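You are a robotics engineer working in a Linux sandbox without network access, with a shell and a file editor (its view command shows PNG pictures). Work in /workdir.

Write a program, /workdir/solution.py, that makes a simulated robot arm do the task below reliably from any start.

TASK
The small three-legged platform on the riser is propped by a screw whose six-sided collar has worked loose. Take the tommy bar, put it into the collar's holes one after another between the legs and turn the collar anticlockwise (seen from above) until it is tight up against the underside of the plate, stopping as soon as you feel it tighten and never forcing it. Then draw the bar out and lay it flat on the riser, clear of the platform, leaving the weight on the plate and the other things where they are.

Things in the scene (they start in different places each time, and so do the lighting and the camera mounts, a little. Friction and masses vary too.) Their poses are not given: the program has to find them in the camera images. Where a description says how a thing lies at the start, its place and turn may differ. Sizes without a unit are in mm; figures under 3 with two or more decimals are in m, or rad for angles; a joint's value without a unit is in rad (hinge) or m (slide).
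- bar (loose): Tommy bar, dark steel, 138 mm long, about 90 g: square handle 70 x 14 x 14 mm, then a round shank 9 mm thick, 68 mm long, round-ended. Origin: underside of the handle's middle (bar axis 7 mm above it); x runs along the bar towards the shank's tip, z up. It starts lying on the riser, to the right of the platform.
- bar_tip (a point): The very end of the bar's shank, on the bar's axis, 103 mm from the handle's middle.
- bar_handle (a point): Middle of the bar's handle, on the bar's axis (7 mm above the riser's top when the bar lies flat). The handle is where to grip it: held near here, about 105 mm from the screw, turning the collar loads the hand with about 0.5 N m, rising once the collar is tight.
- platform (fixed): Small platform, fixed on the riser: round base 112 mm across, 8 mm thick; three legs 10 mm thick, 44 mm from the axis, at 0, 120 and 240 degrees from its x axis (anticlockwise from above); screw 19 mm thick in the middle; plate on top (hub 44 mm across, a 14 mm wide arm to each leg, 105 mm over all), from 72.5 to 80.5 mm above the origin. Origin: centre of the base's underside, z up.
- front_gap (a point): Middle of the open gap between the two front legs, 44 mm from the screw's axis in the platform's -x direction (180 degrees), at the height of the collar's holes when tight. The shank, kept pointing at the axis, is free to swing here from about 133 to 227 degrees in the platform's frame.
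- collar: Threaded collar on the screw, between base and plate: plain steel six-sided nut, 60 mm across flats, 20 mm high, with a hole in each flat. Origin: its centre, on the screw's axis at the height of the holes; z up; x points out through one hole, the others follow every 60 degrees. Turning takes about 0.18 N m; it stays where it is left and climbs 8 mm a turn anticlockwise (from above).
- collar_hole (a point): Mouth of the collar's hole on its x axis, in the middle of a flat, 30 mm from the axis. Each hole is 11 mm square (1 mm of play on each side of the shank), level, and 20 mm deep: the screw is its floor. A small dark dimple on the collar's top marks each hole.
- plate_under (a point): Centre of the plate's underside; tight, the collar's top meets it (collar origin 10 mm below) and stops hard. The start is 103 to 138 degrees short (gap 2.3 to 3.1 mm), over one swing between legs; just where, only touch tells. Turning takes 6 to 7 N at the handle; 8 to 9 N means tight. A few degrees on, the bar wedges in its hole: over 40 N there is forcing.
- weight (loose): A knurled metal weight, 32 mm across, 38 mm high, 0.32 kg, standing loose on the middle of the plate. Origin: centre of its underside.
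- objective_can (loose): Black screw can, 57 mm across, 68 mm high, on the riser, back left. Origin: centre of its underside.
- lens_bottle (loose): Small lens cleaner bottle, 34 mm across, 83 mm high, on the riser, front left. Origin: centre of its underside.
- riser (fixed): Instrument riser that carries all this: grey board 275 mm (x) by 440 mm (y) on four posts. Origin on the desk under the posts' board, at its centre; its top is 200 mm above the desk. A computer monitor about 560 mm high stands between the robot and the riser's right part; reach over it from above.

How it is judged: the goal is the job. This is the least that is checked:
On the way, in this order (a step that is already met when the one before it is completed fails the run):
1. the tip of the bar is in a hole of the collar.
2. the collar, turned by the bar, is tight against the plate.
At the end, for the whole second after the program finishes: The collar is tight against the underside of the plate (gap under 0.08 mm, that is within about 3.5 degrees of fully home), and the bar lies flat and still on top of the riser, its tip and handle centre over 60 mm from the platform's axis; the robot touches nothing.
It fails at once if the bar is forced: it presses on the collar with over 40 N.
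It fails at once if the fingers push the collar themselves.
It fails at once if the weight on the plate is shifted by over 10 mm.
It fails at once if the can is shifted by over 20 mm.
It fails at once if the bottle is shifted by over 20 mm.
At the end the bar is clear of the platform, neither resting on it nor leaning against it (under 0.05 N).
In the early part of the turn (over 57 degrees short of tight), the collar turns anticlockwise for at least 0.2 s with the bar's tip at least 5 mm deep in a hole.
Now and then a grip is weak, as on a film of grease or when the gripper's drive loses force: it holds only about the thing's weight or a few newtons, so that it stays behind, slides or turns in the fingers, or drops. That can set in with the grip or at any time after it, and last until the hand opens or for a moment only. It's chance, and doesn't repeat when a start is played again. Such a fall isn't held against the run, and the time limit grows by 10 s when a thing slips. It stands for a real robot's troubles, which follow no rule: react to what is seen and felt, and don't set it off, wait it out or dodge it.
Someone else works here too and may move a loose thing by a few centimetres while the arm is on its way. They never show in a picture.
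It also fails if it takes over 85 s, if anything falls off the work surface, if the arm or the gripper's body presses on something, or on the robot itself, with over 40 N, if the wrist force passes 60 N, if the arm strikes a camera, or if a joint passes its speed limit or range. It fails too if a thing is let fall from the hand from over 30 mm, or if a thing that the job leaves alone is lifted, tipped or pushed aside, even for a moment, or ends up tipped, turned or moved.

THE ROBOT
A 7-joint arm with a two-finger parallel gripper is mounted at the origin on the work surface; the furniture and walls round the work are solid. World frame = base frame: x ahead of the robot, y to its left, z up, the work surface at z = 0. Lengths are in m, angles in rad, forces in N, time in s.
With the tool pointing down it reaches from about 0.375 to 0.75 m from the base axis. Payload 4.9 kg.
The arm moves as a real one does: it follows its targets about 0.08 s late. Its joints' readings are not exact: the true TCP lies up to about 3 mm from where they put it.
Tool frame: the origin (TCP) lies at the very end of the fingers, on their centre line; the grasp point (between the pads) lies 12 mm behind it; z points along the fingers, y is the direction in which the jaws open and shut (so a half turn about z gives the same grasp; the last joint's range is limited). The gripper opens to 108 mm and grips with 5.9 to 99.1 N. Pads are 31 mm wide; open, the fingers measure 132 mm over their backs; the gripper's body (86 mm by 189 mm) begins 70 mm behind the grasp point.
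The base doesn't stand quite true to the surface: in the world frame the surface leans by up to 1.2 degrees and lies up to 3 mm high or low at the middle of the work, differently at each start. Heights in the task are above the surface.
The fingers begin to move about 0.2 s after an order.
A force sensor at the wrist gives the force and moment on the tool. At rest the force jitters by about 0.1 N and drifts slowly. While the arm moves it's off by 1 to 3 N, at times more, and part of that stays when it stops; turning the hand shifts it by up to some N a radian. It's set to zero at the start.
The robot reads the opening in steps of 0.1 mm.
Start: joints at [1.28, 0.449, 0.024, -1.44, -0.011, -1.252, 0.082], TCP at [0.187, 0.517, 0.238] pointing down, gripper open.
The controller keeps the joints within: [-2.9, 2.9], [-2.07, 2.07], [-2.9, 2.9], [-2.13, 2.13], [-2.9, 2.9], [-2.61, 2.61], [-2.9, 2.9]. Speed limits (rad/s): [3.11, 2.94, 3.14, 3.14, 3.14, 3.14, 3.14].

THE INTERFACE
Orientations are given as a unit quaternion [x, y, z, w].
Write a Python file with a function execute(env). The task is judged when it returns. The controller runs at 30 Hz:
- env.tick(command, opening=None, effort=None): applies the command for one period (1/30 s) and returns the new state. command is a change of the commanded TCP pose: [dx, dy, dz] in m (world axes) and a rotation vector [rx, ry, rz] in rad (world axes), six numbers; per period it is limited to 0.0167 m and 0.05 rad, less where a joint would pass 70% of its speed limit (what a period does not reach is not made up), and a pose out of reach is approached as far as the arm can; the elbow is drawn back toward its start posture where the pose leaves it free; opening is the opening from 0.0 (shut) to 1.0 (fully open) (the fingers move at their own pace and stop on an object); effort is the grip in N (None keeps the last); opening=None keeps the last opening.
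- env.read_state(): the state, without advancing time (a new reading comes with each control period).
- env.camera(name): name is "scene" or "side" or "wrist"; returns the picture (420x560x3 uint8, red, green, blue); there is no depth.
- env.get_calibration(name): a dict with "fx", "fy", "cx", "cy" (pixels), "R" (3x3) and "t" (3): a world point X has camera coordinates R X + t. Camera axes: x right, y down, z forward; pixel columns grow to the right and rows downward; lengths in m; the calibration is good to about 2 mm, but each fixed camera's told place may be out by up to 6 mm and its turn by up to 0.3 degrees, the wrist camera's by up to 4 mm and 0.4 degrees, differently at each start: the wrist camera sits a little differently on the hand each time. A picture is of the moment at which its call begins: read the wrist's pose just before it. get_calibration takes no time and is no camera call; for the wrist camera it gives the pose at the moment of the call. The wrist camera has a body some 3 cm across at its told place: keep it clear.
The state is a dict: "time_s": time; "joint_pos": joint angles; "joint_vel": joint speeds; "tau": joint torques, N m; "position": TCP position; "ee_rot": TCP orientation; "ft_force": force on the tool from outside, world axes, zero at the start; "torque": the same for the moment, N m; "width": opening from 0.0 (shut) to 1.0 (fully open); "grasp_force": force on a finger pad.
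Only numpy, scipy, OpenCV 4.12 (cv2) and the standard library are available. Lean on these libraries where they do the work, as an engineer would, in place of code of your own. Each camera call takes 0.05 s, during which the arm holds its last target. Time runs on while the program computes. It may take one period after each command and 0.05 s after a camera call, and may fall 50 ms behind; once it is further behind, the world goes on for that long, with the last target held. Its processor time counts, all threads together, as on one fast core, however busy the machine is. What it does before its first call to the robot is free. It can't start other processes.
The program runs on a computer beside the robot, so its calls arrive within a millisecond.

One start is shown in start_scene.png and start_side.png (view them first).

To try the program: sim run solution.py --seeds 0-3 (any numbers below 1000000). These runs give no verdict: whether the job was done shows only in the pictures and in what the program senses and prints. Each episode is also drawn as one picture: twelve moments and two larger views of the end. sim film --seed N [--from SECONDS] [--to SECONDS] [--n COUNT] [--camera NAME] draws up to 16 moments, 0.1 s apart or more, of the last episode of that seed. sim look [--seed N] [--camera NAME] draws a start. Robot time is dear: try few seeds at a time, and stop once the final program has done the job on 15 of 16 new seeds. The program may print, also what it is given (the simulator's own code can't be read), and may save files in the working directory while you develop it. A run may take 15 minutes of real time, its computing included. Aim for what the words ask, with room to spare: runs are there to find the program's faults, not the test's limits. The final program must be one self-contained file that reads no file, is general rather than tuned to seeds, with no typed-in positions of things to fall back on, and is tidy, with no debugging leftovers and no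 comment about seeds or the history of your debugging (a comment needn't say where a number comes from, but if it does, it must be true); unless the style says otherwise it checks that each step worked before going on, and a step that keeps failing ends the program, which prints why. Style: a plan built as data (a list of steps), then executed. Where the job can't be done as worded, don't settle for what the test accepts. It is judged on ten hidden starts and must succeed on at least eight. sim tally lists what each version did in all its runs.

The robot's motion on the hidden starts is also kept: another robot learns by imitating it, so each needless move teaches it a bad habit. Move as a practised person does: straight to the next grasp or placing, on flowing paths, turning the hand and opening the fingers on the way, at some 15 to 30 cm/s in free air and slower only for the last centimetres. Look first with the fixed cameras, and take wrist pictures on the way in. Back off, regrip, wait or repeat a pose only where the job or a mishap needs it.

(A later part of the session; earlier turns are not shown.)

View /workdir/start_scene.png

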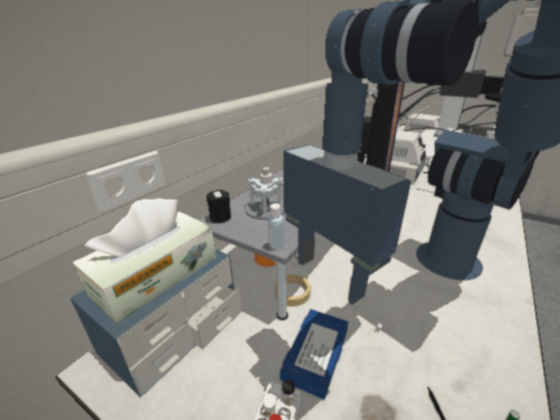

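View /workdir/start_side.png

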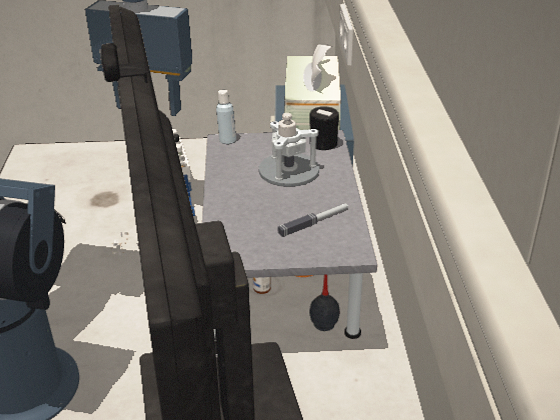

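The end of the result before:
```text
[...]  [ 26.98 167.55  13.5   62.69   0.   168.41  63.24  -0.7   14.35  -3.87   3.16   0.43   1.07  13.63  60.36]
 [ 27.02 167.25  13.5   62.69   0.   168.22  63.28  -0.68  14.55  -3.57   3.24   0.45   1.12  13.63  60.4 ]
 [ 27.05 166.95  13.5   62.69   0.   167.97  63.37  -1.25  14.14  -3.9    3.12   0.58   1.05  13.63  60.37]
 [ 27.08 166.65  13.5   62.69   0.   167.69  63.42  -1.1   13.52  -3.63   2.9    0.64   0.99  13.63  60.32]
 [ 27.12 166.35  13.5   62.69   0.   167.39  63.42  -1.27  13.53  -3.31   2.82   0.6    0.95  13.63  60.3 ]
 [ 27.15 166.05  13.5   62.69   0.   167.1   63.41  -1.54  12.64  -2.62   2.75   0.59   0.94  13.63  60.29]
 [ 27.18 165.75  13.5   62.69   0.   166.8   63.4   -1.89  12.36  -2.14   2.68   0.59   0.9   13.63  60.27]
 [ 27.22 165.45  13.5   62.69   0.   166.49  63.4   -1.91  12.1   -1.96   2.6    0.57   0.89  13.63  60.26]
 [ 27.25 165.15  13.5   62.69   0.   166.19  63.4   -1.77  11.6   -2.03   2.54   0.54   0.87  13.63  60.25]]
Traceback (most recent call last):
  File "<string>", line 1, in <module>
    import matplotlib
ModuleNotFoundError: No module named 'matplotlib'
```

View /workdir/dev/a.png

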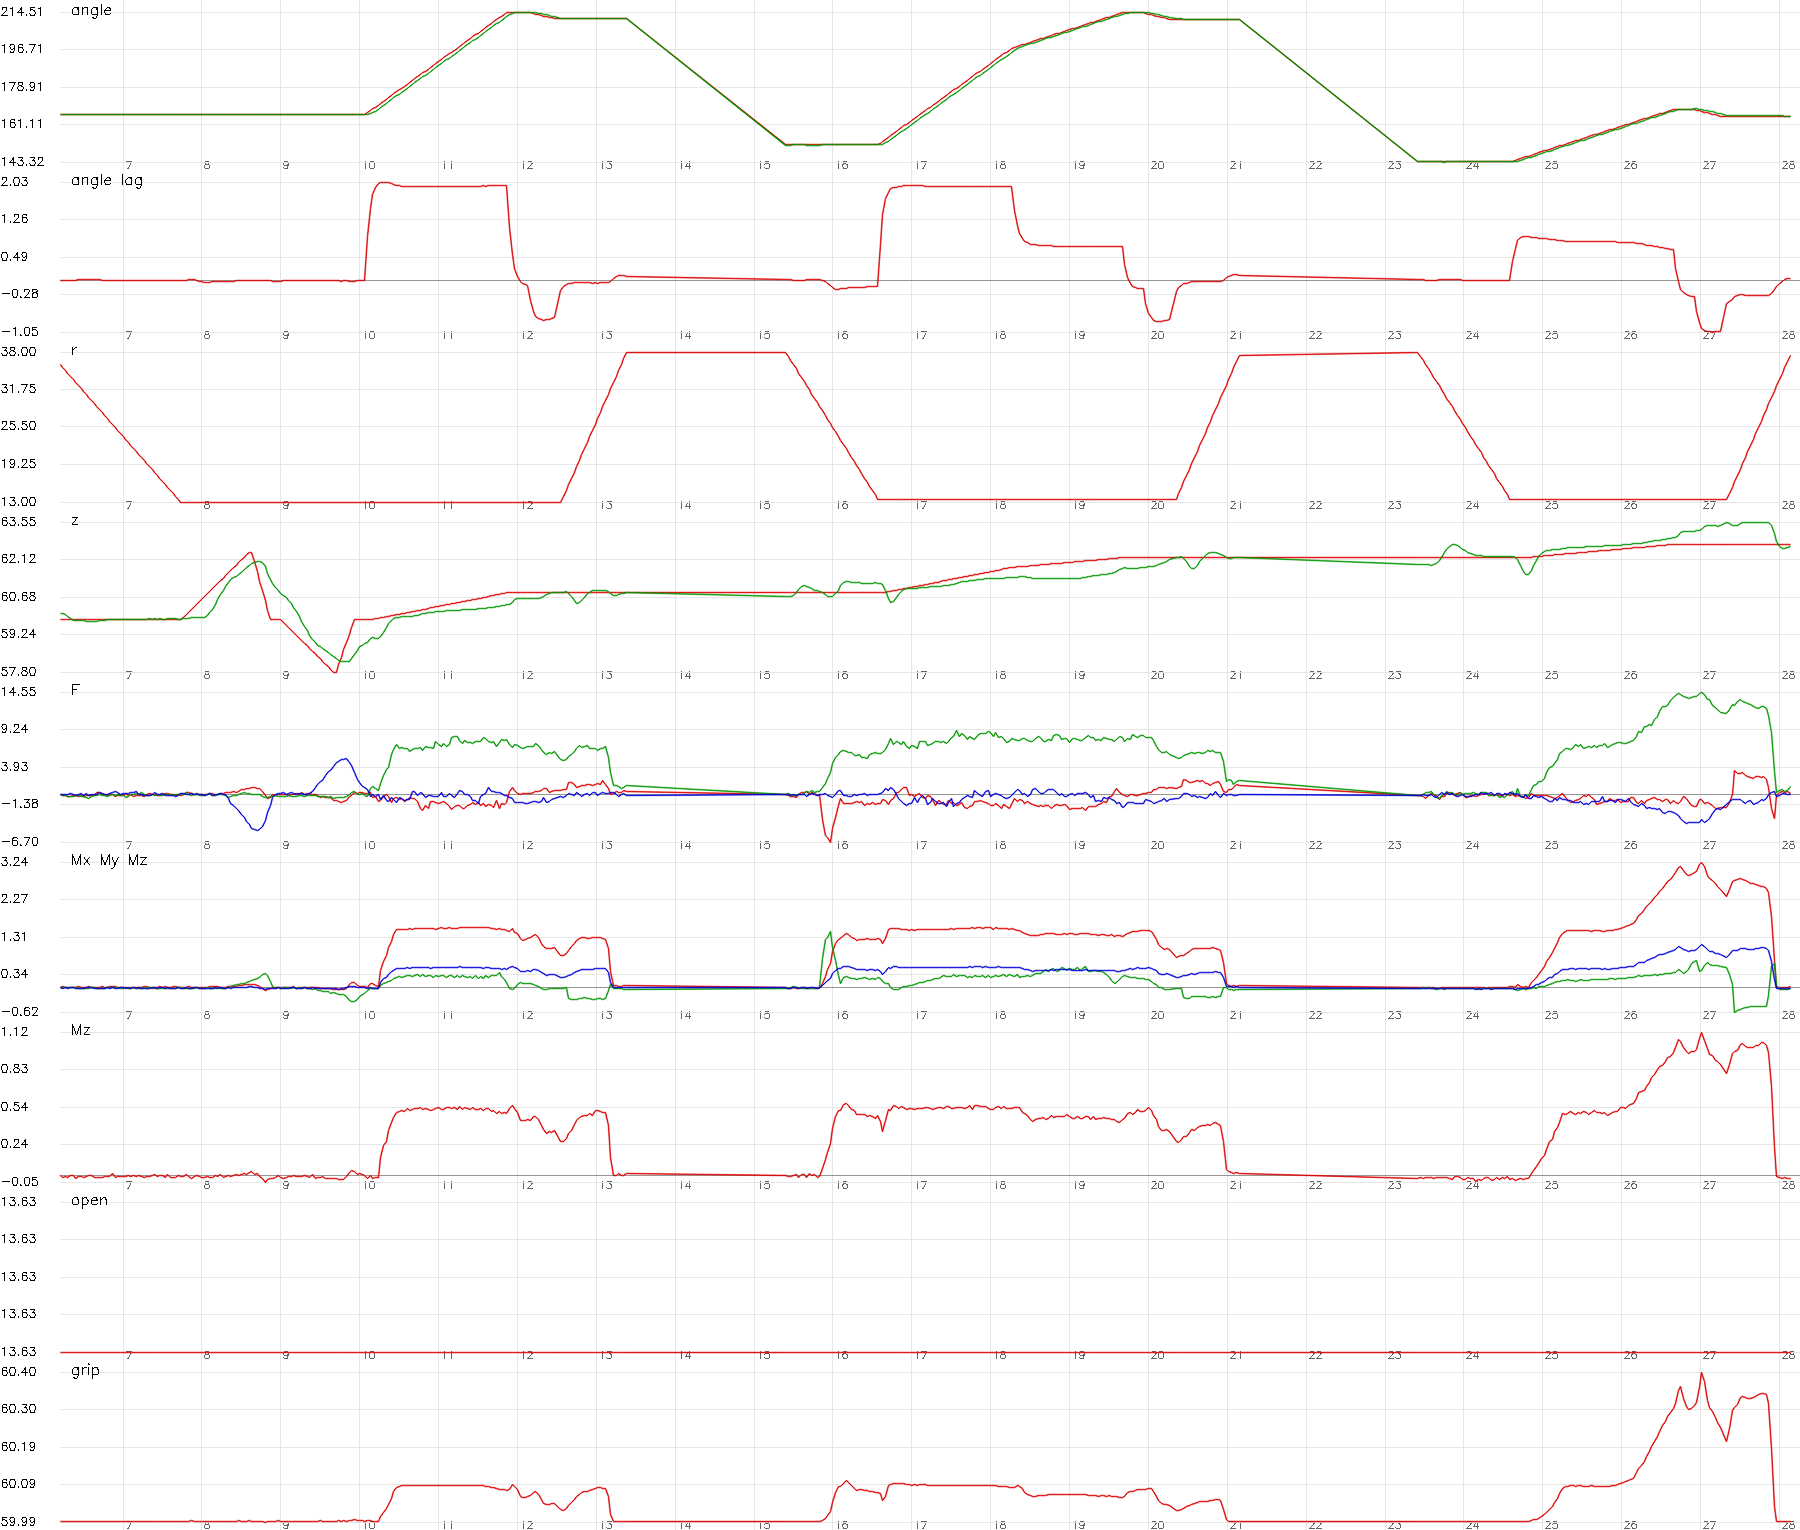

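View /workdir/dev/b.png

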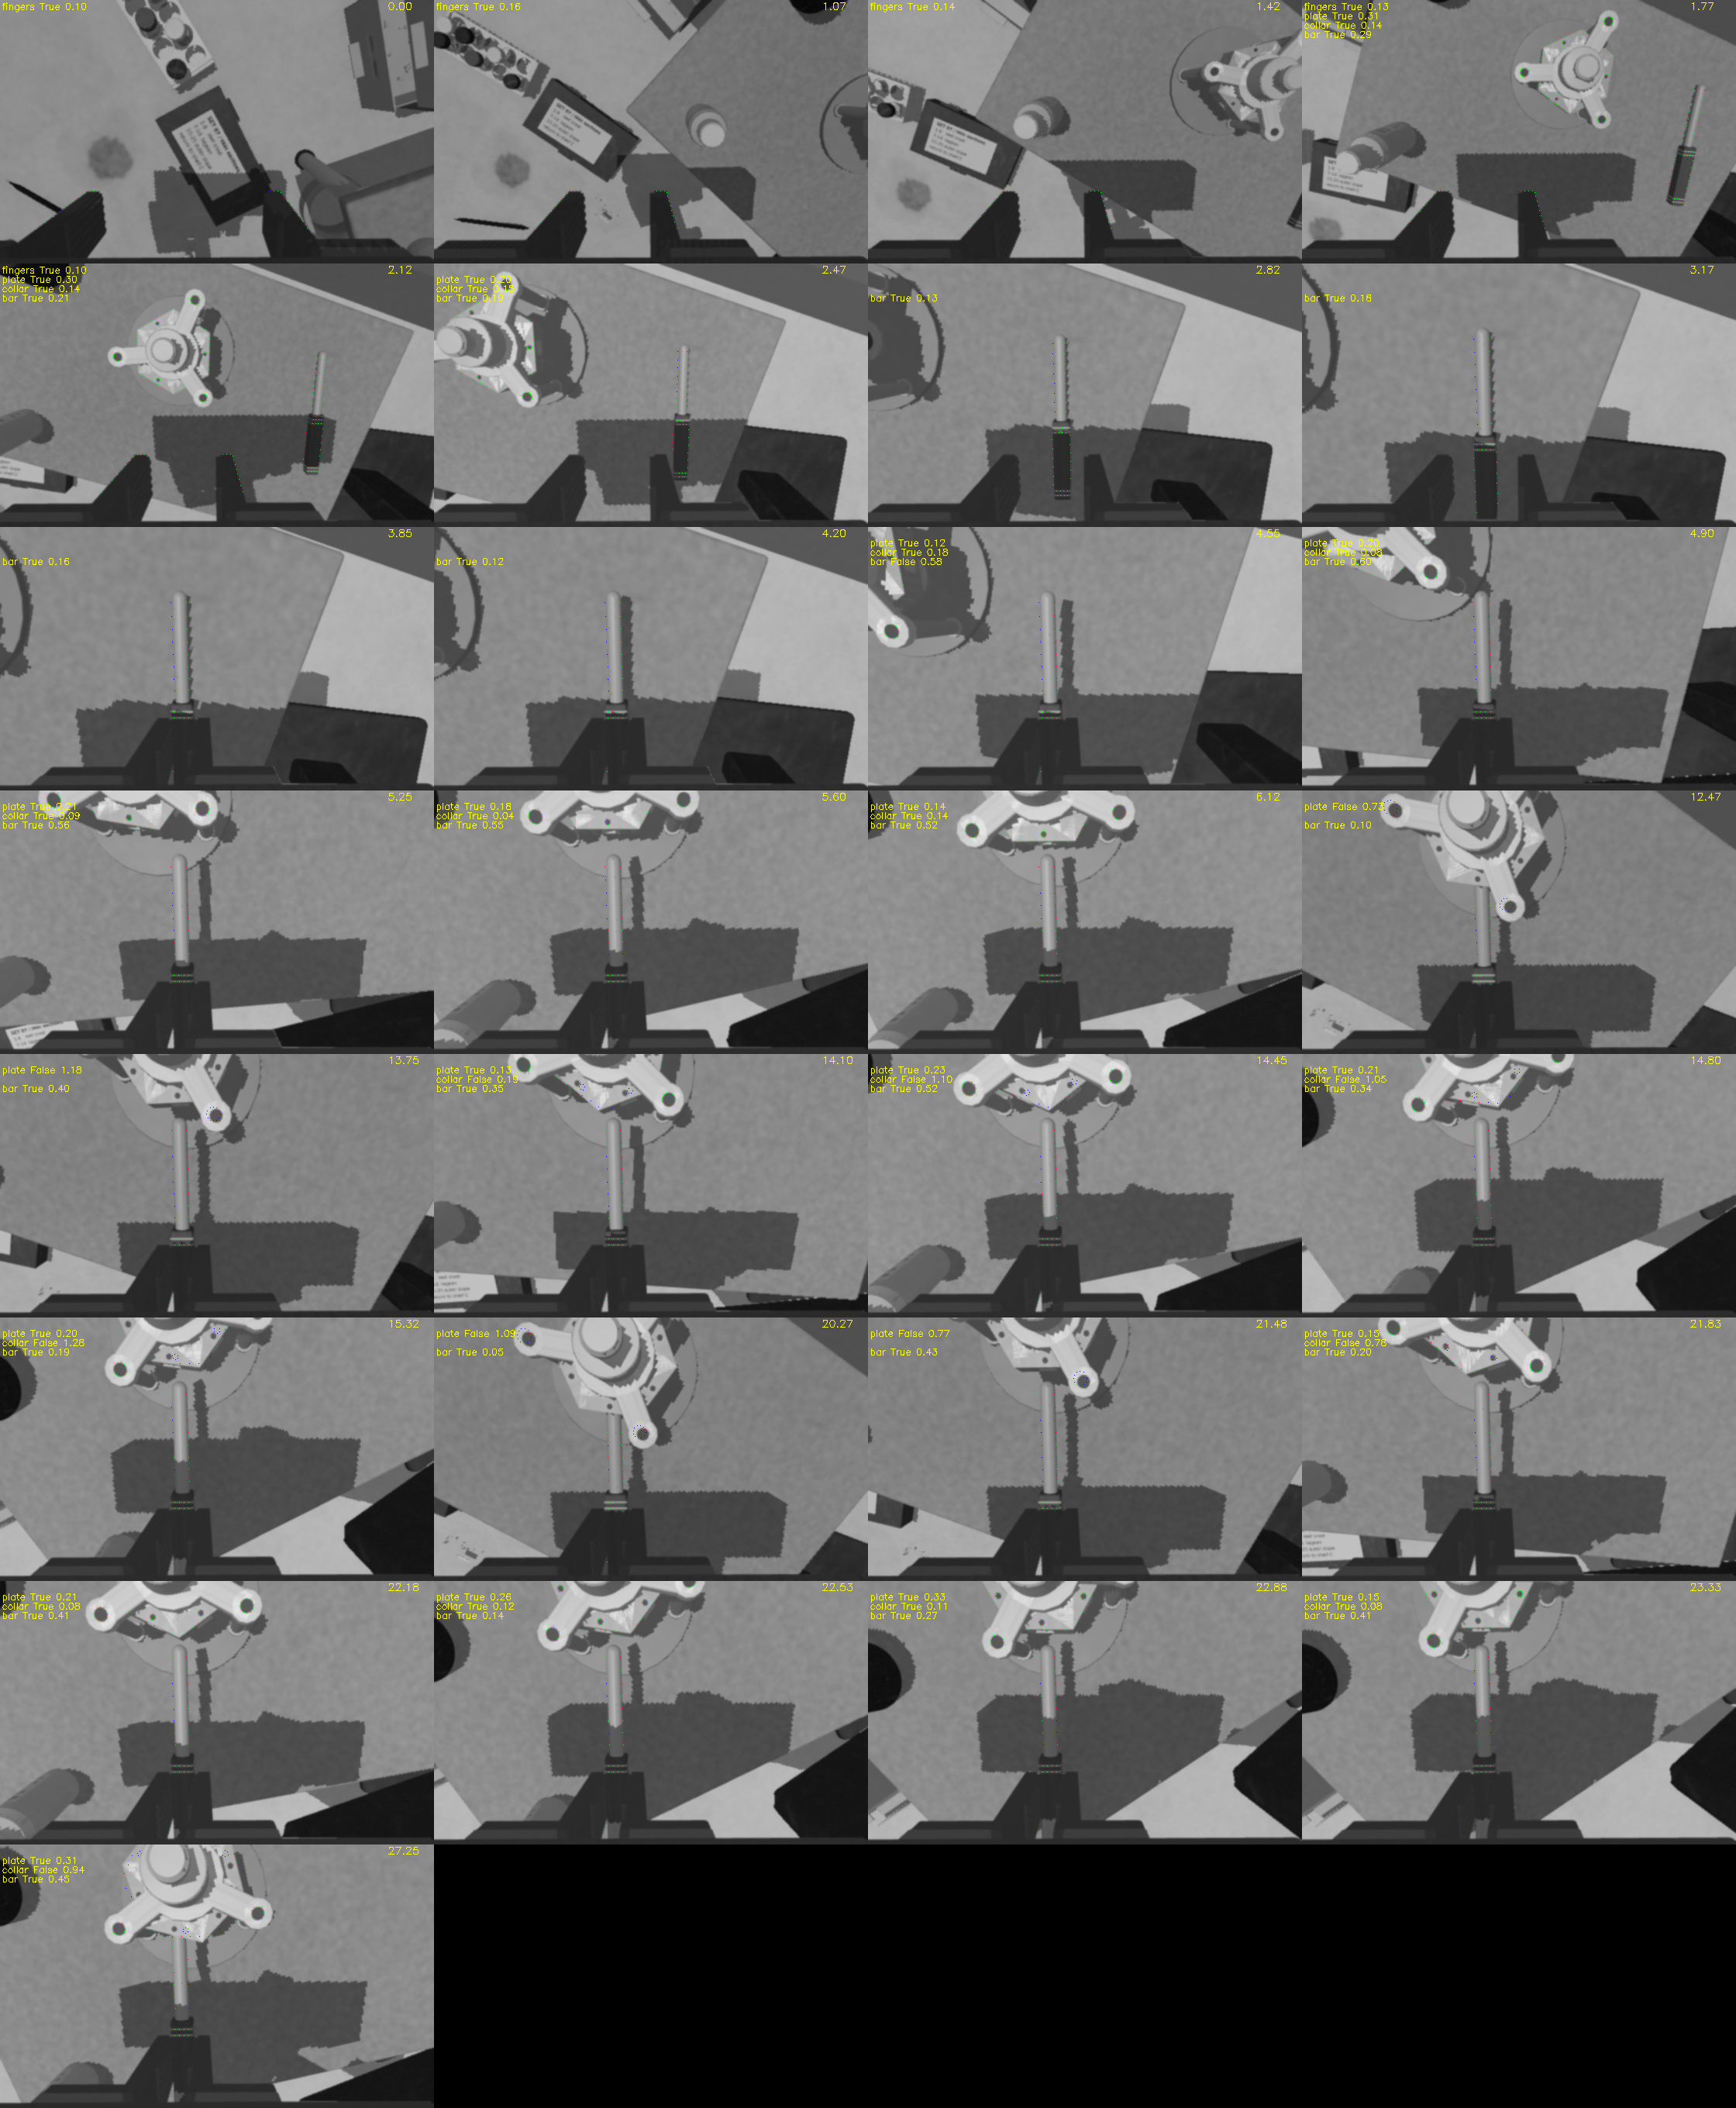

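```bash
cd /workdir; python3 - <<'E'
s=open('dev/part1.py').read()
s=s.replace("        self.turned = 0.0  # of the collar since the start, which sets its height\n","        self.first_angle = None  # of the collar, noted when the turning begins\n")
s=s.replace('''    def hole_height(self):
        return COLLAR_START_HEIGHT + THREAD_LEAD * self.turned
''','''    def turned(self, angle):
        """How far the collar has come when it stands at this angle."""
        return 0.0 if self.first_angle is None else angle - self.first_angle

    def hole_height(self, angle):
        return COLLAR_START_HEIGHT + THREAD_LEAD * self.turned(angle)
''').replace("placed(0, 0, self.hole_height(), x[self.COLLAR])","placed(0, 0, self.hole_height(x[self.COLLAR]), x[self.COLLAR])")
s=s.replace("        self.debug = (pixels(x), normals, offsets - H @ step, found, kinds)\n","")
s=s.replace("if agree[sure].mean() < 0.55 or agree.mean() < 0.4:","if agree[sure].mean() < 0.55:")
s=s.replace('''def bottle_cues(''','''def dimple_cues(ray):
    _, inner, outer = spots(darker, np.zeros((1, 3)), 0.4, 2.7)
    return [(darker, inner[i::3], outer[i::3]) for i in range(3)]


def bottle_cues(''')
open('dev/part1.py','w').write(s)
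E
cat > dev/part3.py <<'E'


# ---------------------------------------------------------------- the job
# Angles round the screw are in the riser frame; a "radius" is that of the bar's tip.

GRIP_FORCE, LIGHT_GRIP = 60.0, 8.0
APPROACH_OPENING = 44 * MM
FINGERTIP_GAP = 2.5 * MM  # over the riser when the bar is picked up
GRIP_PLACES = np.arange(10, -13, -2) * MM  # along the handle; the first is near the balance point
CRUISE_HEIGHT, HOVER_HEIGHT = 150 * MM, 85 * MM
FREE_SPEED = 0.25

FIRST_ENTRY = 139 * DEG  # these three are in the platform's frame
SWING_END, FURTHEST_SWING = 222 * DEG, 225 * DEG
PLAY_ANGLE = HOLE_PLAY / COLLAR_FLAT
SWING_RADIUS, ENTRY_RADIUS, SEAT_RADIUS = 38.5 * MM, 35 * MM, 13 * MM
HANGING_RADIUS = 17 * MM  # in this deep, the hole holds the bar by itself
BOTTLE_MARGIN = 6 * MM

SLIDE_SPEED = 0.035
BRISK_TURN, CAREFUL_TURN = 35 * DEG, 18 * DEG  # per second
EARLIEST_TIGHT, LATEST_TIGHT = 97 * DEG, 150 * DEG
TIGHT_FORCE, JAM_FORCE, BUMP_FORCE = 8.4, 12.0, 10.0
SENSOR_HEIGHT = 0.22  # of the force sensor over the held bar
ARM_FLEX = 3 * MM  # the arm gives this much under the turning load
GIVE = np.array([2.0, 1.2]) * MM  # per N and second, sideways and up
BAND_SHIFT = 1.3  # pixels; more means the bar has moved in the fingers


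def beyond(value, threshold):
    return np.sign(value) * np.maximum(np.abs(value) - threshold, 0)


def lying(x, y, yaw):
    """Placement of a bar that lies on the riser, perhaps with its shank up on the base."""
    along = np.arange(HANDLE_END, BAR_TIP, 2 * MM)
    over_base = along[np.hypot(x + along * np.cos(yaw), y + along * np.sin(yaw)) < BASE_RADIUS]
    pitch = 5.5 * MM / (over_base[0] + HANDLE_END) if len(over_base) else 0.0
    return np.array([x, y, HANDLE_HALF + HANDLE_END * pitch, yaw, pitch])


def hanging(angle, radius, height):
    """Placement of a bar held only by its hole: on the mouth's sill, tip against the ceiling."""
    inside = max(COLLAR_FLAT - radius - SHANK_RADIUS, 6 * MM)
    pitch = (np.arcsin((SHANK_RADIUS + 2 * HOLE_PLAY) / np.hypot(inside, SHANK_RADIUS))
             - np.arctan2(SHANK_RADIUS, inside))
    sill = placed(*ring(COLLAR_FLAT, height - SHANK_RADIUS - HOLE_PLAY, angle), angle - np.pi, pitch)
    return placement(sill @ rigid([COLLAR_FLAT - radius - BAR_TIP, 0, SHANK_RADIUS]))


class Job:
    """What is known so far, and the actions that the plan's steps call."""

    def __init__(self, env):
        self.env, self.arm = env, Arm(env)
        self.track = self.bottle = None
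        self.finger_fits = 0
        self.plate_found = self.collar_found = self.bar_found = False
        self.home = None  # hand pose at which the bar was first picked up
        self.bands = self.grip_width = None  # as they were just after gripping
        self.hole = None  # which hole is in use, counted from the collar's x axis
        self.in_hole = self.tight = False
        self.angle, self.radius, self.give = 0.0, 0.0, np.zeros(2)  # of the bar at the collar
        self.turning_forces = []

    # ---- where things are

    @property
    def bar(self):
        return self.track.x[Tracker.BAR]

    @property
    def platform_yaw(self):
        return self.track.x[Tracker.YAW]

    @property
    def collar_angle(self):
        return self.track.x[Tracker.COLLAR]

    @property
    def hole_angle(self):
        return self.collar_angle + self.hole * HOLE_STEP

    @property
    def hole_height(self):
        return self.track.hole_height(self.collar_angle)

    def tip(self):
        """Angle, radius and height of the held bar's tip at the hand's target."""
        x, y, z = apply(inv(self.track.riser()) @ self.arm.target @ placed(*self.bar), [BAR_TIP, 0, 0])
        return np.pi + np.arctan2(-y, -x), np.hypot(x, y), z

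    def hand_for(self, angle, radius, height, yaw=None, aside=0.0):
        """The hand pose that puts the held bar's tip there, level; pointing at the screw or at yaw."""
        tip = placed(*ring(radius, height, angle), angle - np.pi if yaw is None else yaw)
        return self.track.riser() @ tip @ rigid([-BAR_TIP, aside, 0]) @ inv(placed(*self.bar))

    def grasp_pose(self):
        """Fingers on the handle, where the gripper's body keeps clear of the weight and bottle."""
        riser = self.track.riser()
        middle = riser @ placed(*self.bar) @ rigid(UP * (FINGERTIP_GAP - HANDLE_HALF))
        tall = apply(inv(middle), [riser[:3, 3], self.bottle])
        offsets = GRIP_PLACES[:, None, None] * [1, 0, 0]
        room = box_distance(tall - offsets, BODY_HALF).min(1) - max(WEIGHT_RADIUS, BOTTLE_RADIUS)
        best = 0 if self.in_hole else np.argmax(np.minimum(room, 0))
        return middle @ rigid([GRIP_PLACES[best], 0, 0])

    def bottle_room(self, angle):
        """Gap between the bottle and the handle or fingers, about to enter a hole at angle."""
        hand = self.hand_for(angle, ENTRY_RADIUS + MM, self.hole_height)
        fingers = box_distance(apply(inv(hand), self.bottle), [PAD_HALF, HANDLE_HALF + FINGER_THICKNESS])
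        handle = box_distance(apply(inv(hand @ placed(*self.bar)), self.bottle), [HANDLE_END, HANDLE_HALF])
        return min(fingers, handle) - BOTTLE_RADIUS

    def lowest_entry(self, margin):
        """The first angle from which on the bar clears both the left leg and the bottle."""
        angles = self.platform_yaw + np.arange(FIRST_ENTRY, FURTHEST_SWING, DEG)
        blocked = [a + DEG for a in angles if self.bottle_room(a) < margin]
        return max(blocked, default=angles[0])

    def choose_hole(self):
        """The hole that leaves the longest swing."""
        for margin in (BOTTLE_MARGIN, MM):
            self.hole = np.ceil((self.lowest_entry(margin) - self.collar_angle) / HOLE_STEP)
            if self.hole_angle < self.platform_yaw + SWING_END - 3 * DEG:
                return
        raise Fault("the bottle is in the way of the only hole that can be turned")

    def way_round_leg(self, outer, outer_yaw, inner_yaw):
        """Poses that take the tip from angle outer round the right front leg into the gap."""
        leg = self.platform_yaw + LEGS[2]
        stations = [(leg + 10 * DEG, 65 * MM, -5 * MM, 0.3), (leg - 16 * DEG, 59 * MM, 0, 0.5)]
        return [self.hand_for(angle, radius, self.hole_height + rise,
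                              outer_yaw + share * (inner_yaw - outer_yaw))
                for angle, radius, rise, share in stations if angle < outer]

    # ---- seeing

    def glance(self):
        picture = Picture(self.env, "wrist")
        self.track.begin(picture)
        return picture

    def fit(self, picture, name):
        return self.track.update(picture, name, self.arm.opening)

    def in_view(self, picture, points, lowest_row):
        pixels = picture.project(points, inv(picture.pose) @ self.track.riser())
        return ((pixels > 8) & (pixels < [picture.grey.shape[1] - 8, lowest_row])).all()

    def see_plate(self, picture):
        track = self.track
        fits = self.fit(picture, "plate") if self.plate_found else False
        if fits is False and self.plate_found:
            track.loosen(Tracker.ORIGIN, [2 * MM, 2 * MM, 0.3 * MM])
            fits = self.fit(picture, "plate")
        rim = ring(LEG_CIRCLE, PLATE_TOP, np.arange(6) * HOLE_STEP)
        if fits is False and self.in_view(picture, rim, 300):
            found = find_plate(picture, track.riser())
            if found is not None:
                track.move_platform(*found)
                fits = self.fit(picture, "plate")
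        self.plate_found |= bool(fits)
        return fits

    def see_collar(self, picture):
        if self.collar_found and self.fit(picture, "collar") is not False:
            return
        track, riser = self.track, self.track.riser()
        angles = fan(self.collar_angle, 29.25, 1.5)
        dimples = ring(DIMPLE_CIRCLE, self.hole_height + COLLAR_HALF_HEIGHT,
                       angles[:, None] + np.arange(6) * HOLE_STEP).reshape(-1, 3)
        to_plate = placed(0, 0, 0, -self.platform_yaw)
        shown = ~hidden_by_platform(apply(to_plate, dimples), (to_plate @ inv(riser) @ picture.pose)[:3, 3])
        scores = np.maximum(rate(picture, riser, dimple_cues, dimples), 0) * shown
        before = track.x.copy(), track.P.copy()
        track.reset(Tracker.COLLAR, angles[(scores ** 2).reshape(-1, 6).sum(1).argmax()], 1.5 * DEG)
        if self.fit(picture, "collar"):
            self.collar_found = True
        else:
            track.x, track.P = before

    def see_platform(self, picture):
        if self.see_plate(picture):
            self.see_collar(picture)

    def see_bottle(self, picture):
        riser = self.track.riser()
        foot = apply(inv(riser), self.bottle) * [1, 1, 0]
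        if self.in_view(picture, [foot, foot + UP * BOTTLE_TOP], 240):
            match = search(picture, riser, bottle_cues, foot, 45 * MM, 1.5 * MM)
            if match.score > 0.45:
                self.bottle = apply(riser, match.place)

    def see_lying_bar(self, picture, reach=60 * MM, turn_deg=36):
        """Follow the bar on the riser, and search for it when it is not where it was."""
        if self.bar_found and self.fit(picture, "bar") is not False:
            return
        self.bar_found = False
        if not self.in_view(picture, apply(placed(*self.bar), on_bar(-20, 80, 2)), 325):
            return
        track, riser = self.track, self.track.riser()
        rough = search(picture, riser, bar_cues, np.r_[self.bar[:2], HANDLE_HALF], reach, 4 * MM,
                       fan(self.bar[3], turn_deg, 6))
        x, y, z, yaw, pitch = lying(*rough.place[:2], rough.yaw)
        close = search(picture, riser, close_bar_cues, np.array([x, y, z]), 12 * MM, MM, fan(yaw, 6, 2), pitch)
        if rough.score > 0.3:
            self.try_bar(picture, lying(*close.place[:2], close.yaw), 0.2 * MM, 0.05 * DEG + pitch / 4)

    def see_hanging_bar(self, picture):
        """Look for the bar in the hole last used, at any depth that holds it."""
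        options = [hanging(self.hole_angle + turn, radius, self.hole_height)
                   for radius in np.arange(9, 21, 0.7) * MM for turn in fan(0, 8, 2)]
        scores = [rate(picture, self.track.riser(), band_cues, option[None, :3], placed(*option)[:3, :3])[0]
                  for option in options]
        self.try_bar(picture, options[np.argmax(scores)], 1.0 * MM, 0.7 * DEG)

    def try_bar(self, picture, guess, height_sigma, pitch_sigma):
        track = self.track
        before = track.x.copy(), track.P.copy()
        track.reset(Tracker.BAR, guess, [1.5 * MM, 1.5 * MM, height_sigma, 1.5 * DEG, pitch_sigma])
        self.bar_found = bool(self.fit(picture, "bar"))
        if not self.bar_found:
            track.x, track.P = before

    def look_on_the_way_in(self):
        picture = self.glance()
        if self.finger_fits < 4 and abs(self.arm.opening - APPROACH_OPENING) < 0.5 * MM:
            self.finger_fits += bool(self.fit(picture, "fingers"))
        self.see_platform(picture)
        self.see_bottle(picture)
        self.see_lying_bar(picture)

    def band_offsets(self, picture):
        pixels, normals = self.bands[:2]
        count = len(pixels)
        offsets, found = picture.edges(pixels, normals, np.full(count, BRIGHT_LINE), np.full(count, 3.5))
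        return np.where(found, offsets, np.inf)

    def note_bands(self, picture):
        """Remember where the handle's front bands show while the grip is sound."""
        points = np.array([[x, y * MM, HANDLE_HALF] for x in BANDS[2:] for y in (-3, -1, 1, 3)])
        view = inv(picture.pose) @ picture.hand @ placed(*self.bar)
        pixels = picture.project(points, view)
        normals = unit(picture.project(points + [MM, 0, 0], view) - pixels)
        self.bands = pixels, normals
        offsets = self.band_offsets(picture)
        if np.median(abs(offsets)) > BAND_SHIFT:
            raise Slip("the bar is not in the fingers as planned")
        self.bands = pixels + np.median(offsets[np.isfinite(offsets)]) * normals, normals

    def look_at_held_bar(self):
        picture = self.glance()
        self.see_platform(picture)
        if np.median(abs(self.band_offsets(picture))) > BAND_SHIFT:
            raise Slip("the bar has moved in the fingers")

    # ---- feeling

    def load(self):
        """Force on the held bar: back along it, sideways against the turning, and up."""
        force, moment = self.arm.wrench.reshape(2, 3) @ self.arm.target[:3, :3]
        return np.array([-force[0], moment[0] / SENSOR_HEIGHT, force[2]])

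    def feel_bump(self):
        if np.linalg.norm(self.arm.wrench[:3]) > BUMP_FORCE:
            raise Fault("the hand has bumped into something")

    def feel_grip(self):
        if abs(self.arm.opening - self.grip_width) > 0.8 * MM:
            raise Slip("the fingers have lost the handle's flats")
        if self.arm.state["grasp_force"] < 0.4 * GRIP_FORCE:
            raise Slip("the grip has gone weak")

    def feel_while_carrying(self):
        self.feel_grip()
        self.feel_bump()

    def step_at_collar(self, lead=0.0, yielding=(True, True)):
        """One period with the bar at self.angle and self.radius, giving way to sideways loads."""
        _, *across = self.load()
        self.give += np.array(yielding) * GIVE * PERIOD * beyond(across, [0.4, 1.2])
        self.give = np.clip(self.give, -7 * MM, 7 * MM)
        self.arm.step(self.hand_for(self.angle, self.radius, self.hole_height + self.give[1],
                                    aside=self.give[0] - lead))
        if np.linalg.norm(self.load()) > 2 * JAM_FORCE:
            raise Fault("the bar is jammed")
        return self.load()

    # ---- steps

    def survey(self):
        picture, world = Picture(self.env, "side"), np.eye(4)
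        in_reach = np.array([0.5, 0, RISER_TOP]), (0.2, 0.45)
        riser = search(picture, world, riser_cues, *in_reach, 6 * MM)
        platform = search(picture, world, platform_cues, riser.place, RISER_HALF - 45 * MM, 5 * MM,
                          fan(0, 40, 20))
        front_left = riser.place + np.r_[RISER_HALF * [-0.5, 0.5], 0]
        bottle = search(picture, world, bottle_cues, front_left, RISER_HALF / 2 + 10 * MM, 3 * MM)
        right, left = riser.place[1] - RISER_HALF[1], platform.place[1] - BASE_RADIUS
        right_part = np.array([riser.place[0], (right + left) / 2, RISER_TOP + HANDLE_HALF])
        bar = search(picture, world, bar_cues, right_part, (RISER_HALF[0], abs(left - right) / 2), 6 * MM,
                     fan(0, 90, 15))
        for name, match in dict(riser=riser, platform=platform, bottle=bottle, bar=bar).items():
            if match.score < 0.3:
                raise Fault(f"the side camera does not show the {name}")
        told_mount = inv(self.arm.hand) @ camera_pose(self.env.get_calibration("wrist"))
        self.track = Tracker(told_mount, platform.place)
        self.track.reset(Tracker.BAR, np.r_[bar.place - platform.place, bar.yaw, 0], 10 * MM)
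        self.bottle = bottle.place
        self.fit(self.glance(), "fingers")

    def reach(self):
        """Over the platform's front, to see it, and down round the handle."""
        arm, start = self.arm, placement(self.arm.target)
        see_platform = not self.collar_found and self.home is None
        arm.fingers(APPROACH_OPENING, GRIP_FORCE)
        arm.tare()
        hover = min(HOVER_HEIGHT, 0.8 * (start[2] - self.grasp_pose()[2, 3]) + see_platform * HOVER_HEIGHT)

        def route():
            grasp = self.grasp_pose()
            poses = [raised(grasp, hover), grasp]
            if see_platform:
                yaw = placement(grasp)[3]
                over = self.track.riser()[:3, 3] + ring(-75 * MM, CRUISE_HEIGHT, 0.7 * yaw)
                climb = start[:2] + 0.25 * (over[:2] - start[:2])
                poses[:0] = [placed(*climb, over[2], start[3] + 0.4 * (yaw - start[3])), placed(*over, yaw)]
            return poses

        def look():
            before = self.grasp_pose()
            self.look_on_the_way_in()
            grasp = self.grasp_pose()
            if arm.target[2, 3] - grasp[2, 3] < 45 * MM:
                if not self.bar_found or np.linalg.norm((grasp - before)[:3, 3]) > 8 * MM:
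                    raise Fault("the bar is not where it was")

        arm.travel(route, FREE_SPEED, 60 * MM, look=None if self.in_hole else look, feel=self.feel_bump)
        if not self.collar_found:
            raise Fault("the wrist camera has not shown the collar")

    def grip(self):
        arm, track = self.arm, self.track
        arm.fingers(0.0, GRIP_FORCE)
        closed = arm.hold(1.2, lambda: arm.state["grasp_force"] > 0.9 * GRIP_FORCE)
        if abs(arm.opening - 2 * HANDLE_HALF) > 1.5 * MM:
            raise Fault("the fingers have not closed on the handle")
        if not closed:
            raise Fault("the grip is weak")
        self.grip_width = arm.opening
        picture = self.glance()
        track.take_bar(picture.hand)
        self.fit(picture, "bar")
        self.note_bands(picture)
        if self.home is None:
            self.home = self.clear_of_base(arm.target)
        if self.in_hole:
            self.angle, self.radius, _ = self.tip()
            self.angle, self.give = self.bar_direction(), np.zeros(2)
            arm.travel(lambda: [self.hand_for(self.angle, self.radius, self.hole_height)], 0.05, 0,
                       feel=self.feel_while_carrying)

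    def bar_direction(self):
        return np.pi + placement(self.arm.target @ placed(*self.bar))[3]

    def clear_of_base(self, hand):
        """The hand pose, shifted if need be so that the bar lies well clear of the platform."""
        riser = self.track.riser()
        axis = apply(inv(riser) @ hand @ placed(*self.bar), on_bar(-35, 103, 24)) * [1, 1, 0]
        nearest = axis[np.linalg.norm(axis, axis=1).argmin()]
        lacking = max(BASE_RADIUS + 18 * MM - np.linalg.norm(nearest), 0)
        return rigid(riser[:3, :3] @ unit(nearest) * lacking) @ hand

    def bring_to_hole(self):
        """From the riser round the leg, or from the last hole round the collar's corner."""
        arm, start = self.arm, self.arm.target
        angle, radius, height = self.tip()
        yaw = self.bar_direction() - np.pi
        self.choose_hole()
        arm.tare()

        def route():
            hole, level = self.hole_angle, self.hole_height
            entry = self.hand_for(hole, ENTRY_RADIUS, level)
            if height > level / 2:
                return [self.hand_for(a, SWING_RADIUS, level) for a in np.linspace(angle, hole, 11)[1:-1]] + [entry]
            lifted = self.hand_for(angle, max(radius, 48 * MM), height + 25 * MM, yaw)
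            return [lifted, *self.way_round_leg(angle, yaw, hole - np.pi),
                    self.hand_for(hole + 5 * DEG, 42 * MM, level), entry]

        arm.travel(route, FREE_SPEED, 12 * MM, end_speed=0.02, look=self.look_at_held_bar,
                   feel=self.feel_while_carrying)
        if not self.collar_found:
            raise Fault("the wrist camera has lost the collar")
        self.angle, self.radius, self.give = self.hole_angle, ENTRY_RADIUS, np.zeros(2)

    def enter_hole(self):
        """Slide in; if the round tip meets the hole's rim, let the rim steer it."""
        arm, deadline, push = self.arm, self.arm.time + 3.0, 0.0
        while self.radius > SEAT_RADIUS:
            if self.radius > COLLAR_FLAT + 2 * MM:
                arm.tare(0.6)
            speed = min(SLIDE_SPEED, 0.012 + 5 * (self.radius - SEAT_RADIUS))
            self.radius -= speed * PERIOD * np.clip(1.4 - push / 4, -0.4, 1)
            push = self.step_at_collar()[0]
            self.in_hole = self.radius < COLLAR_FLAT - 6 * MM
            self.feel_grip()
            if arm.time > deadline:
                raise Fault("the bar does not go into the hole")
        self.look_at_held_bar()

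    def turn(self):
        """Swing anticlockwise until the leg is near or the load rises over its steady level."""
        track, first = self.track, self.angle
        collar = self.collar_angle
        if track.first_angle is None:
            track.first_angle = collar
        end = np.clip(self.lowest_entry(BOTTLE_MARGIN) + HOLE_STEP + PLAY_ANGLE + 2 * DEG,
                      self.platform_yaw + SWING_END, self.platform_yaw + FURTHEST_SWING)
        limit = max([TIGHT_FORCE] + [np.median(forces) + 1.2 for forces in self.turning_forces[-1:]])
        rate_now, lead, force, steady = 0.0, 0.0, 0.0, []
        try:
            while self.angle < end and not self.tight:
                turned = track.turned(self.collar_angle)
                early = turned < EARLIEST_TIGHT
                wanted = np.interp(turned, [EARLIEST_TIGHT - 8 * DEG, EARLIEST_TIGHT], [BRISK_TURN, CAREFUL_TURN])
                if not early:
                    wanted *= np.interp(force, [limit - 1.2, limit], [1, 0.4])
                rate_now = min(wanted, rate_now + 120 * DEG * PERIOD, 6 * DEG + 6 * (end - self.angle))
                self.angle += rate_now * PERIOD
                # Leading by the arm's flex keeps the bar pointing at the screw, so it cannot wedge.
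                lead = min(lead + ARM_FLEX * PERIOD / 0.3, ARM_FLEX)
                track.x[Tracker.COLLAR] = collar + max(self.angle - first - PLAY_ANGLE, 0)
                force = (force + 2 * self.step_at_collar(lead, yielding=(False, True))[1]) / 3
                self.feel_grip()
                if early and force > JAM_FORCE:
                    raise Fault("the collar sticks long before it can be tight")
                if early and self.angle > first + 12 * DEG:
                    steady.append(force)
                    limit = max(TIGHT_FORCE, np.median(steady) + 1.2)
                if turned > LATEST_TIGHT:
                    raise Fault("the collar has not tightened where it should")
                self.tight = not early and force > limit
        finally:
            self.ease_off(lead)
            track.loosen(Tracker.COLLAR, 3 * DEG)
            track.loosen(Tracker.ORIGIN, [1.5 * MM, 1.5 * MM, 0.2 * MM])
            self.collar_found = False
        if steady:
            self.turning_forces.append(steady)
            if np.median(steady) < 2.0:
                raise Fault("the bar swings without turning the collar")

    def ease_off(self, lead):
        """Take the load off the bar and centre it in its hole."""
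        for i in range(30):
            force = self.step_at_collar(lead * max(1 - (i + 1) / 5, 0), yielding=(False, True))[1]
            if i >= 5 and force < 1.5:
                return
            self.angle -= GIVE[0] * PERIOD * max(force, 0) / COLLAR_FLAT

    def draw_out(self):
        speed, checks = 0.0, [22 * MM, 32 * MM]
        while self.radius < ENTRY_RADIUS:
            speed = min(speed + 0.3 * PERIOD, 1.4 * SLIDE_SPEED)
            self.radius += speed * PERIOD
            self.step_at_collar()
            self.feel_grip()
            if checks and self.radius > checks[0]:
                checks.pop(0)
                self.look_at_held_bar()
        self.in_hole, self.arm.speed = False, speed
        if self.tight and self.track.turned(self.collar_angle) < EARLIEST_TIGHT - 5 * DEG:
            self.tight = False
            raise Fault("it felt tight, but the collar has not turned far enough")

    def way_home(self):
        """Poses from where the held bar is to just over its place on the riser."""
        angle, radius, height = self.tip()
        yaw, home_yaw = self.bar_direction() - np.pi, placement(self.home)[3]
        leg = self.platform_yaw + LEGS[2]
        poses = []
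        if angle < leg or height < 20 * MM:
            poses.append(self.hand_for(angle, max(radius, 46 * MM), max(height, 25 * MM), yaw))
        stations = self.way_round_leg(2 * np.pi, home_yaw, yaw)[::-1]
        poses += stations[int(angle > leg - 13 * DEG) + int(angle > leg + 8 * DEG):]
        return poses + [raised(self.home, 25 * MM)]

    def lay_down(self):
        self.arm.tare()
        above = self.way_home()
        self.lower(above, self.look_at_held_bar, self.feel_grip)

    def lower(self, above, look, feel_grip):
        """Come down to the riser. A bar that touches early is let settle in a light grip."""
        arm, touched = self.arm, []

        def feel():
            height = arm.hand[2, 3] - self.home[2, 3]
            if height > 4 * MM and not touched:
                feel_grip()
            if arm.wrench[2] > 4.0 and not touched:
                touched.append(height)
                arm.fingers(0.0, LIGHT_GRIP)
            if np.linalg.norm(arm.wrench[:3]) > 2 * BUMP_FORCE:
                raise Fault("the bar cannot be laid down")

        arm.travel(lambda: above + [self.home], FREE_SPEED, 15 * MM, look=look, feel=feel)
        self.open_hand()

    def open_hand(self):
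        arm = self.arm
        arm.fingers(APPROACH_OPENING, GRIP_FORCE)
        if not arm.hold(1.5, lambda: arm.opening > 24 * MM):
            raise Fault("the fingers do not open")
        if self.track.held:
            self.track.leave_bar(arm.hand)

    def leave(self):
        """Rise clear, and check that the bar lies flat and away from the platform."""
        up = raised(self.arm.target, HOVER_HEIGHT)
        self.expect_bar_below()
        self.arm.travel(lambda: [up], FREE_SPEED, 0, feel=self.feel_bump)
        self.see_lying_bar(self.glance())
        if not self.bar_found:
            raise Fault("the bar does not show on the riser")
        axis = apply(placed(*self.bar), on_bar(-35, 103, 24))
        if np.hypot(axis[:, 0], axis[:, 1]).min() < BASE_RADIUS + HANDLE_HALF + 2 * MM:
            raise Fault("the bar lies too near the platform")

    def expect_bar_below(self):
        x, y, _, yaw, _ = self.bar
        self.track.reset(Tracker.BAR, lying(x, y, yaw), 10 * MM)
        self.bar_found = self.in_hole = False

    def let_go(self):
        """After a mishap: leave the bar hanging in its hole, or else put it on the riser."""
        arm, track = self.arm, self.track
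        arm.halt()
        if not track.held or arm.opening < 1.5 * HANDLE_HALF:
            return self.open_hand()
        picture = self.glance()
        seen = search(picture, picture.hand, band_cues, self.bar[:3], (40 * MM, 0), 0.5 * MM, pitch=self.bar[4])
        if seen.score > 0.2:
            self.bar[0] = seen.place[0]
        angle, radius, height = self.tip()
        self.in_hole = height > self.hole_height / 2 and radius < HANGING_RADIUS
        if self.in_hole:
            rest = track.riser() @ placed(*hanging(self.bar_direction(), radius, self.hole_height))
            arm.travel(lambda: [rest @ inv(placed(*self.bar))], 0.05, 0, feel=lambda: abs(self.load()[2]) > 5)
            return self.open_hand()
        if self.home is None or height < HANDLE_HALF + 8 * MM:
            return self.open_hand()
        out = [self.hand_for(self.bar_direction(), max(radius, ENTRY_RADIUS), height)] if radius < ENTRY_RADIUS else []
        if out:
            arm.travel(lambda: out, SLIDE_SPEED, 0, end_speed=SLIDE_SPEED)

        def feel_held():
            if arm.opening < 1.5 * HANDLE_HALF:
                raise Slip("the bar has dropped")

        self.lower(self.way_home(), None, feel_held)

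    def find_bar(self):
        """Find the bar again: in the hole, or from above on the riser."""
        arm = self.arm
        arm.halt()
        self.open_hand()
        if self.hole is not None and np.linalg.norm(apply(placed(*self.bar), [BAR_TIP, 0, 0])[:2]) < SWING_RADIUS + 5 * MM:
            arm.hold(0.3)
            picture = self.glance()
            self.see_platform(picture)
            self.see_hanging_bar(picture)
            self.in_hole = self.bar_found
            if self.in_hole:
                return
        self.expect_bar_below()
        x, y, z, yaw, _ = placement(arm.target)
        floor = self.track.riser()[2, 3]
        for height, reach, turn_deg in ((HOVER_HEIGHT, 60 * MM, 36), (CRUISE_HEIGHT + 50 * MM, 140 * MM, 90)):
            above = placed(x, y, max(z, floor + height), yaw)
            arm.travel(lambda: [above], FREE_SPEED, 0)
            picture = self.glance()
            self.see_platform(picture)
            self.see_lying_bar(picture, reach, turn_deg)
            if self.bar_found:
                return
        raise Fault("the bar is nowhere to be seen")


# ---------------------------------------------------------------- the plan

Step = namedtuple("Step", "name action on_fault needed then", defaults=(lambda job: True, None))

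PLAN = [
    Step("survey", Job.survey, "survey"),
    Step("reach for the bar", Job.reach, "find the bar"),
    Step("grip the bar", Job.grip, "find the bar"),
    Step("bring it to a hole", Job.bring_to_hole, "let go", lambda job: not (job.tight or job.in_hole)),
    Step("enter the hole", Job.enter_hole, "let go", lambda job: not job.tight),
    Step("turn the collar", Job.turn, "let go", lambda job: not job.tight),
    Step("draw the bar out", Job.draw_out, "let go", lambda job: job.in_hole,
         then=lambda job: "lay the bar down" if job.tight else "bring it to a hole"),
    Step("lay the bar down", Job.lay_down, "let go"),
    Step("leave", Job.leave, "find the bar", then=lambda job: "done"),
    # Reached only after a fault.
    Step("let go", Job.let_go, "find the bar"),
    Step("find the bar", Job.find_bar, "find the bar", then=lambda job: "reach for the bar"),
]
TRIES = 3


def execute(env):
    job, faults = Job(env), Counter()
    names = [step.name for step in PLAN] + ["done"]
    index = 0
    while index < len(PLAN):
        step = PLAN[index]
        try:
            if step.needed(job):
                step.action(job)
            index = names.index(step.then(job)) if step.then else index + 1
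        except Fault as fault:
            faults[step.name] += 1
            print(f"{job.arm.time:.1f} s, {step.name}: {fault}")
            if faults[step.name] == TRIES:
                print(f"Giving up: '{step.name}' has failed {TRIES} times.")
                return
            index = names.index(step.on_fault)
    turned = job.track.turned(job.collar_angle) / DEG
    print(f"Done: the collar tightened after {turned:.0f} degrees and the bar lies on the riser.")
E
python3 - <<'E'
s=open('/workdir/dev/part1.py').read()
s=s.replace('''    def hand_over(self, hand, held):''','''    def move_platform(self, shift, yaw):
        """Take a rough new sighting of the platform; a lying bar stays where it is."""
        self.x[self.ORIGIN] += shift
        self.loosen(self.ORIGIN, [1.5 * MM, 1.5 * MM, 0])
        self.reset(self.YAW, yaw, 2 * DEG)
        if not self.held:
            self.x[self.BAR][:3] -= shift

    def take_bar(self, hand):
        """The closing jaws have centred and squared the bar."""
        self.hand_over(hand, True)
        self.reset(self.BAR.start + 1, 0, 0.3 * MM)
        self.reset(self.BAR.start + 3, 0, 0.2 * DEG)

    def leave_bar(self, hand):
        self.hand_over(hand, False)

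    def hand_over(self, hand, held):''')
open('/workdir/dev/part1.py','w').write(s)
E
cat dev/part1.py dev/part2.py dev/part3.py > solution.py
cat > dev/rec.py <<'E'
# development wrapper: runs solution.py and records what it senses
import numpy as np,pickle,types,traceback,time
S=types.ModuleType('S');exec(compile(open('/workdir/solution.py').read(),'solution.py','exec'),S.__dict__)
np.set_printoptions(precision=2,suppress=True,linewidth=200)
INJECT=None
class Env:
    def __init__(s,e): s.e=e;s.log=[];s.pics=[];s.step='';s.t0=0;s.job=None;s.n={}
    def read_state(s): return s.e.read_state()
    def get_calibration(s,n): s.c=s.e.get_calibration(n);return s.c
    def camera(s,n):
        im=s.e.camera(n);s.pics.append((s.e.read_state()['time_s'],s.step,n,s.c,im));return im
    def tick(s,c,**k):
        if INJECT: k=INJECT(s,k)
        st=s.e.tick(c,**k);j=s.job
        s.log.append((s.step,st,np.array(c),j.load() if j else np.zeros(3),(j.angle,j.radius,*j.give) if j else (0,0,0,0),j.arm.target if j else None));return st
def execute(env):
    e=Env(env);key=int(abs(env.get_calibration('side')['t'][0])*1e7);ev=[];out=[]
    def wrap(st):
        def f(job):
            e.job=job;e.step=st.name;e.t0=job.arm.time;e.n[st.name]=e.n.get(st.name,0)+1;n0=len(e.log)
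            try: st.action(job)
            finally:
                L=np.array([l[3] for l in e.log[n0:]]) if len(e.log)>n0 else np.zeros((1,3));w=st.name.split()[0];x=''
                if w=='reach': x='plat %s yaw %.0f bottle %s bar %s'%((job.track.x[6:9]*1e3).round(),job.platform_yaw/S.DEG,(job.bottle[:2]*1e3).round(),(job.bar*[1e3,1e3,1e3,57.3,57.3]).round(1))
                if w=='grip': x=str((job.bar*[1e3,1e3,1e3,57.3,57.3]).round(1))
                if w=='bring': x='hole %.0f room %.0f'%((job.hole_angle-job.platform_yaw)/S.DEG,job.bottle_room(job.hole_angle)*1e3)
                if w in('enter','draw'): x='max %s give %s'%(abs(L).max(0).round(1),(job.give*1e3).round(1))
                if w=='draw': x+=' collar-bar %.1f found %s'%((job.hole_angle-job.angle)/S.DEG,job.collar_found)
                if w=='turn': x='med %.1f max %s turned %.0f'%(np.median(L[:,1]),abs(L).max(0).round(1),job.track.turned(job.collar_angle)/S.DEG)+(' TIGHT' if job.tight else '')
                if w in('lay','let'): x='maxF %s'%abs(L).max(0).round(1)
                if VERBOSE: print('%5.1f %-6s %s'%(job.arm.time,w,x))
        return st._replace(action=f)
    P0=list(S.PLAN);S.PLAN[:]=[wrap(s) for s in P0]
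    U,B=S.Tracker.update,S.Job.band_offsets;bands=[]
    def upd(t,p,name,o):
        r=U(t,p,name,o);ev.append((len(e.pics)-1,name,r,t.x.copy()));return r
    def bo(j,p):
        r=B(j,p);bands.append(np.median(r));return r
    S.Tracker.update,S.Job.band_offsets=upd,bo
    try: S.execute(e)
    except Exception as x: print(traceback.format_exc()[-900:])
    finally:
        S.PLAN[:]=P0;S.Tracker.update,S.Job.band_offsets=U,B
        b=np.array(bands);print('key',key,'bands max %.2f'%(abs(b).max() if len(b) else 0),'misfits',[(i,n) for i,n,r,_ in ev if r is False])
        pickle.dump((e.log,e.pics,ev,bands),open(f'/workdir/dev/r_{key}.pkl','wb'))
VERBOSE=True
E
sim run dev/rec.py --seeds 0-1
```

```text
seed 0: ran (22.45 s, 0.13 s of it while the program computed)
  peaks (forces smoothed over 0.04 s; joint_speed as a share of its limit): {'wrist_N': 9.22, 'joint_speed': 0.54}
  printed:
      0.0 survey 
      3.4 reach  plat [473. 256. 206.] yaw -8 bottle [340. 402.] bar [ -49.9 -171.5    7.    17.8   -0. ]
      3.9 grip   [-9.9  0.1  4.5  0.1  0. ]
      5.5 bring  hole 174 room 73
      6.2 enter  max [0.7 0.2 0.5] give [0. 0.]
      8.1 turn   med 6.9 max [1.4 7.1 1.8] turned 46
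      8.7 draw   max [1.2 2.5 0.8] give [ 0.1 -0.1] collar-bar -2.2 found True
     10.2 bring  hole 157 room 31
     10.9 enter  max [1.  0.1 0.5] give [0. 0.]
     13.6 turn   med 7.0 max [1.4 7.3 2.3] turned 106
     14.2 draw   max [2.  3.8 0.9] give [ 0.4 -0.1] collar-bar -3.3 found True
     15.8 bring  hole 155 room 27
     16.4 enter  max [0.7 0.2 0.3] give [0. 0.]
     17.3 turn   med 7.2 max [1.6 9.5 2.5] turned 109 TIGHT
     18.0 draw   max [1.  1.1 0.9] give [ 0.1 -0.1] collar-bar 0.1 found True
     20.1 lay    maxF [2.2 1.3 2. ]
     21.0 leave  
    Done: the collar tightened after 106 degrees and the bar lies on the riser.
    key 4149349 bands max 0.05 misfits []
seed 1: ran (22.72 s, 0.12 s of it while the program computed)
  peaks (forces smoothed over 0.04 s; joint_speed as a share of its limit): {'wrist_N': 10.02, 'joint_speed': 0.55}
  printed:
      0.0 survey 
      3.6 reach  plat [491. 252. 203.] yaw 13 bottle [330. 412.] bar [ -23.2 -189.7    7.    24.4   -0. ]
      4.1 grip   [-10.    0.2   4.6   0.1   0. ]
      5.5 bring  hole 187 room 171
      6.2 enter  max [1.  0.2 0.4] give [0. 0.]
      7.7 turn   med 6.8 max [2.5 7.1 1.8] turned 33
      8.3 draw   max [1.1 0.4 0.8] give [ 0.  -0.1] collar-bar -1.1 found True
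      9.9 bring  hole 158 room 102
     10.6 enter  max [0.9 0.1 0.7] give [0. 0.]
     12.9 turn   med 6.9 max [1.9 7.2 2.2] turned 93
     13.6 draw   max [2.2 1.3 0.6] give [ 0.1 -0. ] collar-bar -2.3 found True
     14.9 bring  hole 157 room 100
     15.7 enter  max [0.6 0.5 0.5] give [0. 0.]
     18.1 turn   med 6.8 max [ 1.7 11.1  2.3] turned 129 TIGHT
     18.8 draw   max [2.1 2.2 0.6] give [ 0.2 -0.1] collar-bar -1.6 found True
     20.4 lay    maxF [2.6 1.2 1.3]
     21.3 leave  
    Done: the collar tightened after 123 degrees and the bar lies on the riser.
    key 4247135 bands max 0.07 misfits []
seed 0 drawn, picture: /workdir/pics/film_29_0.png
seed 1 drawn, picture: /workdir/pics/film_29_1.png
2 run
```

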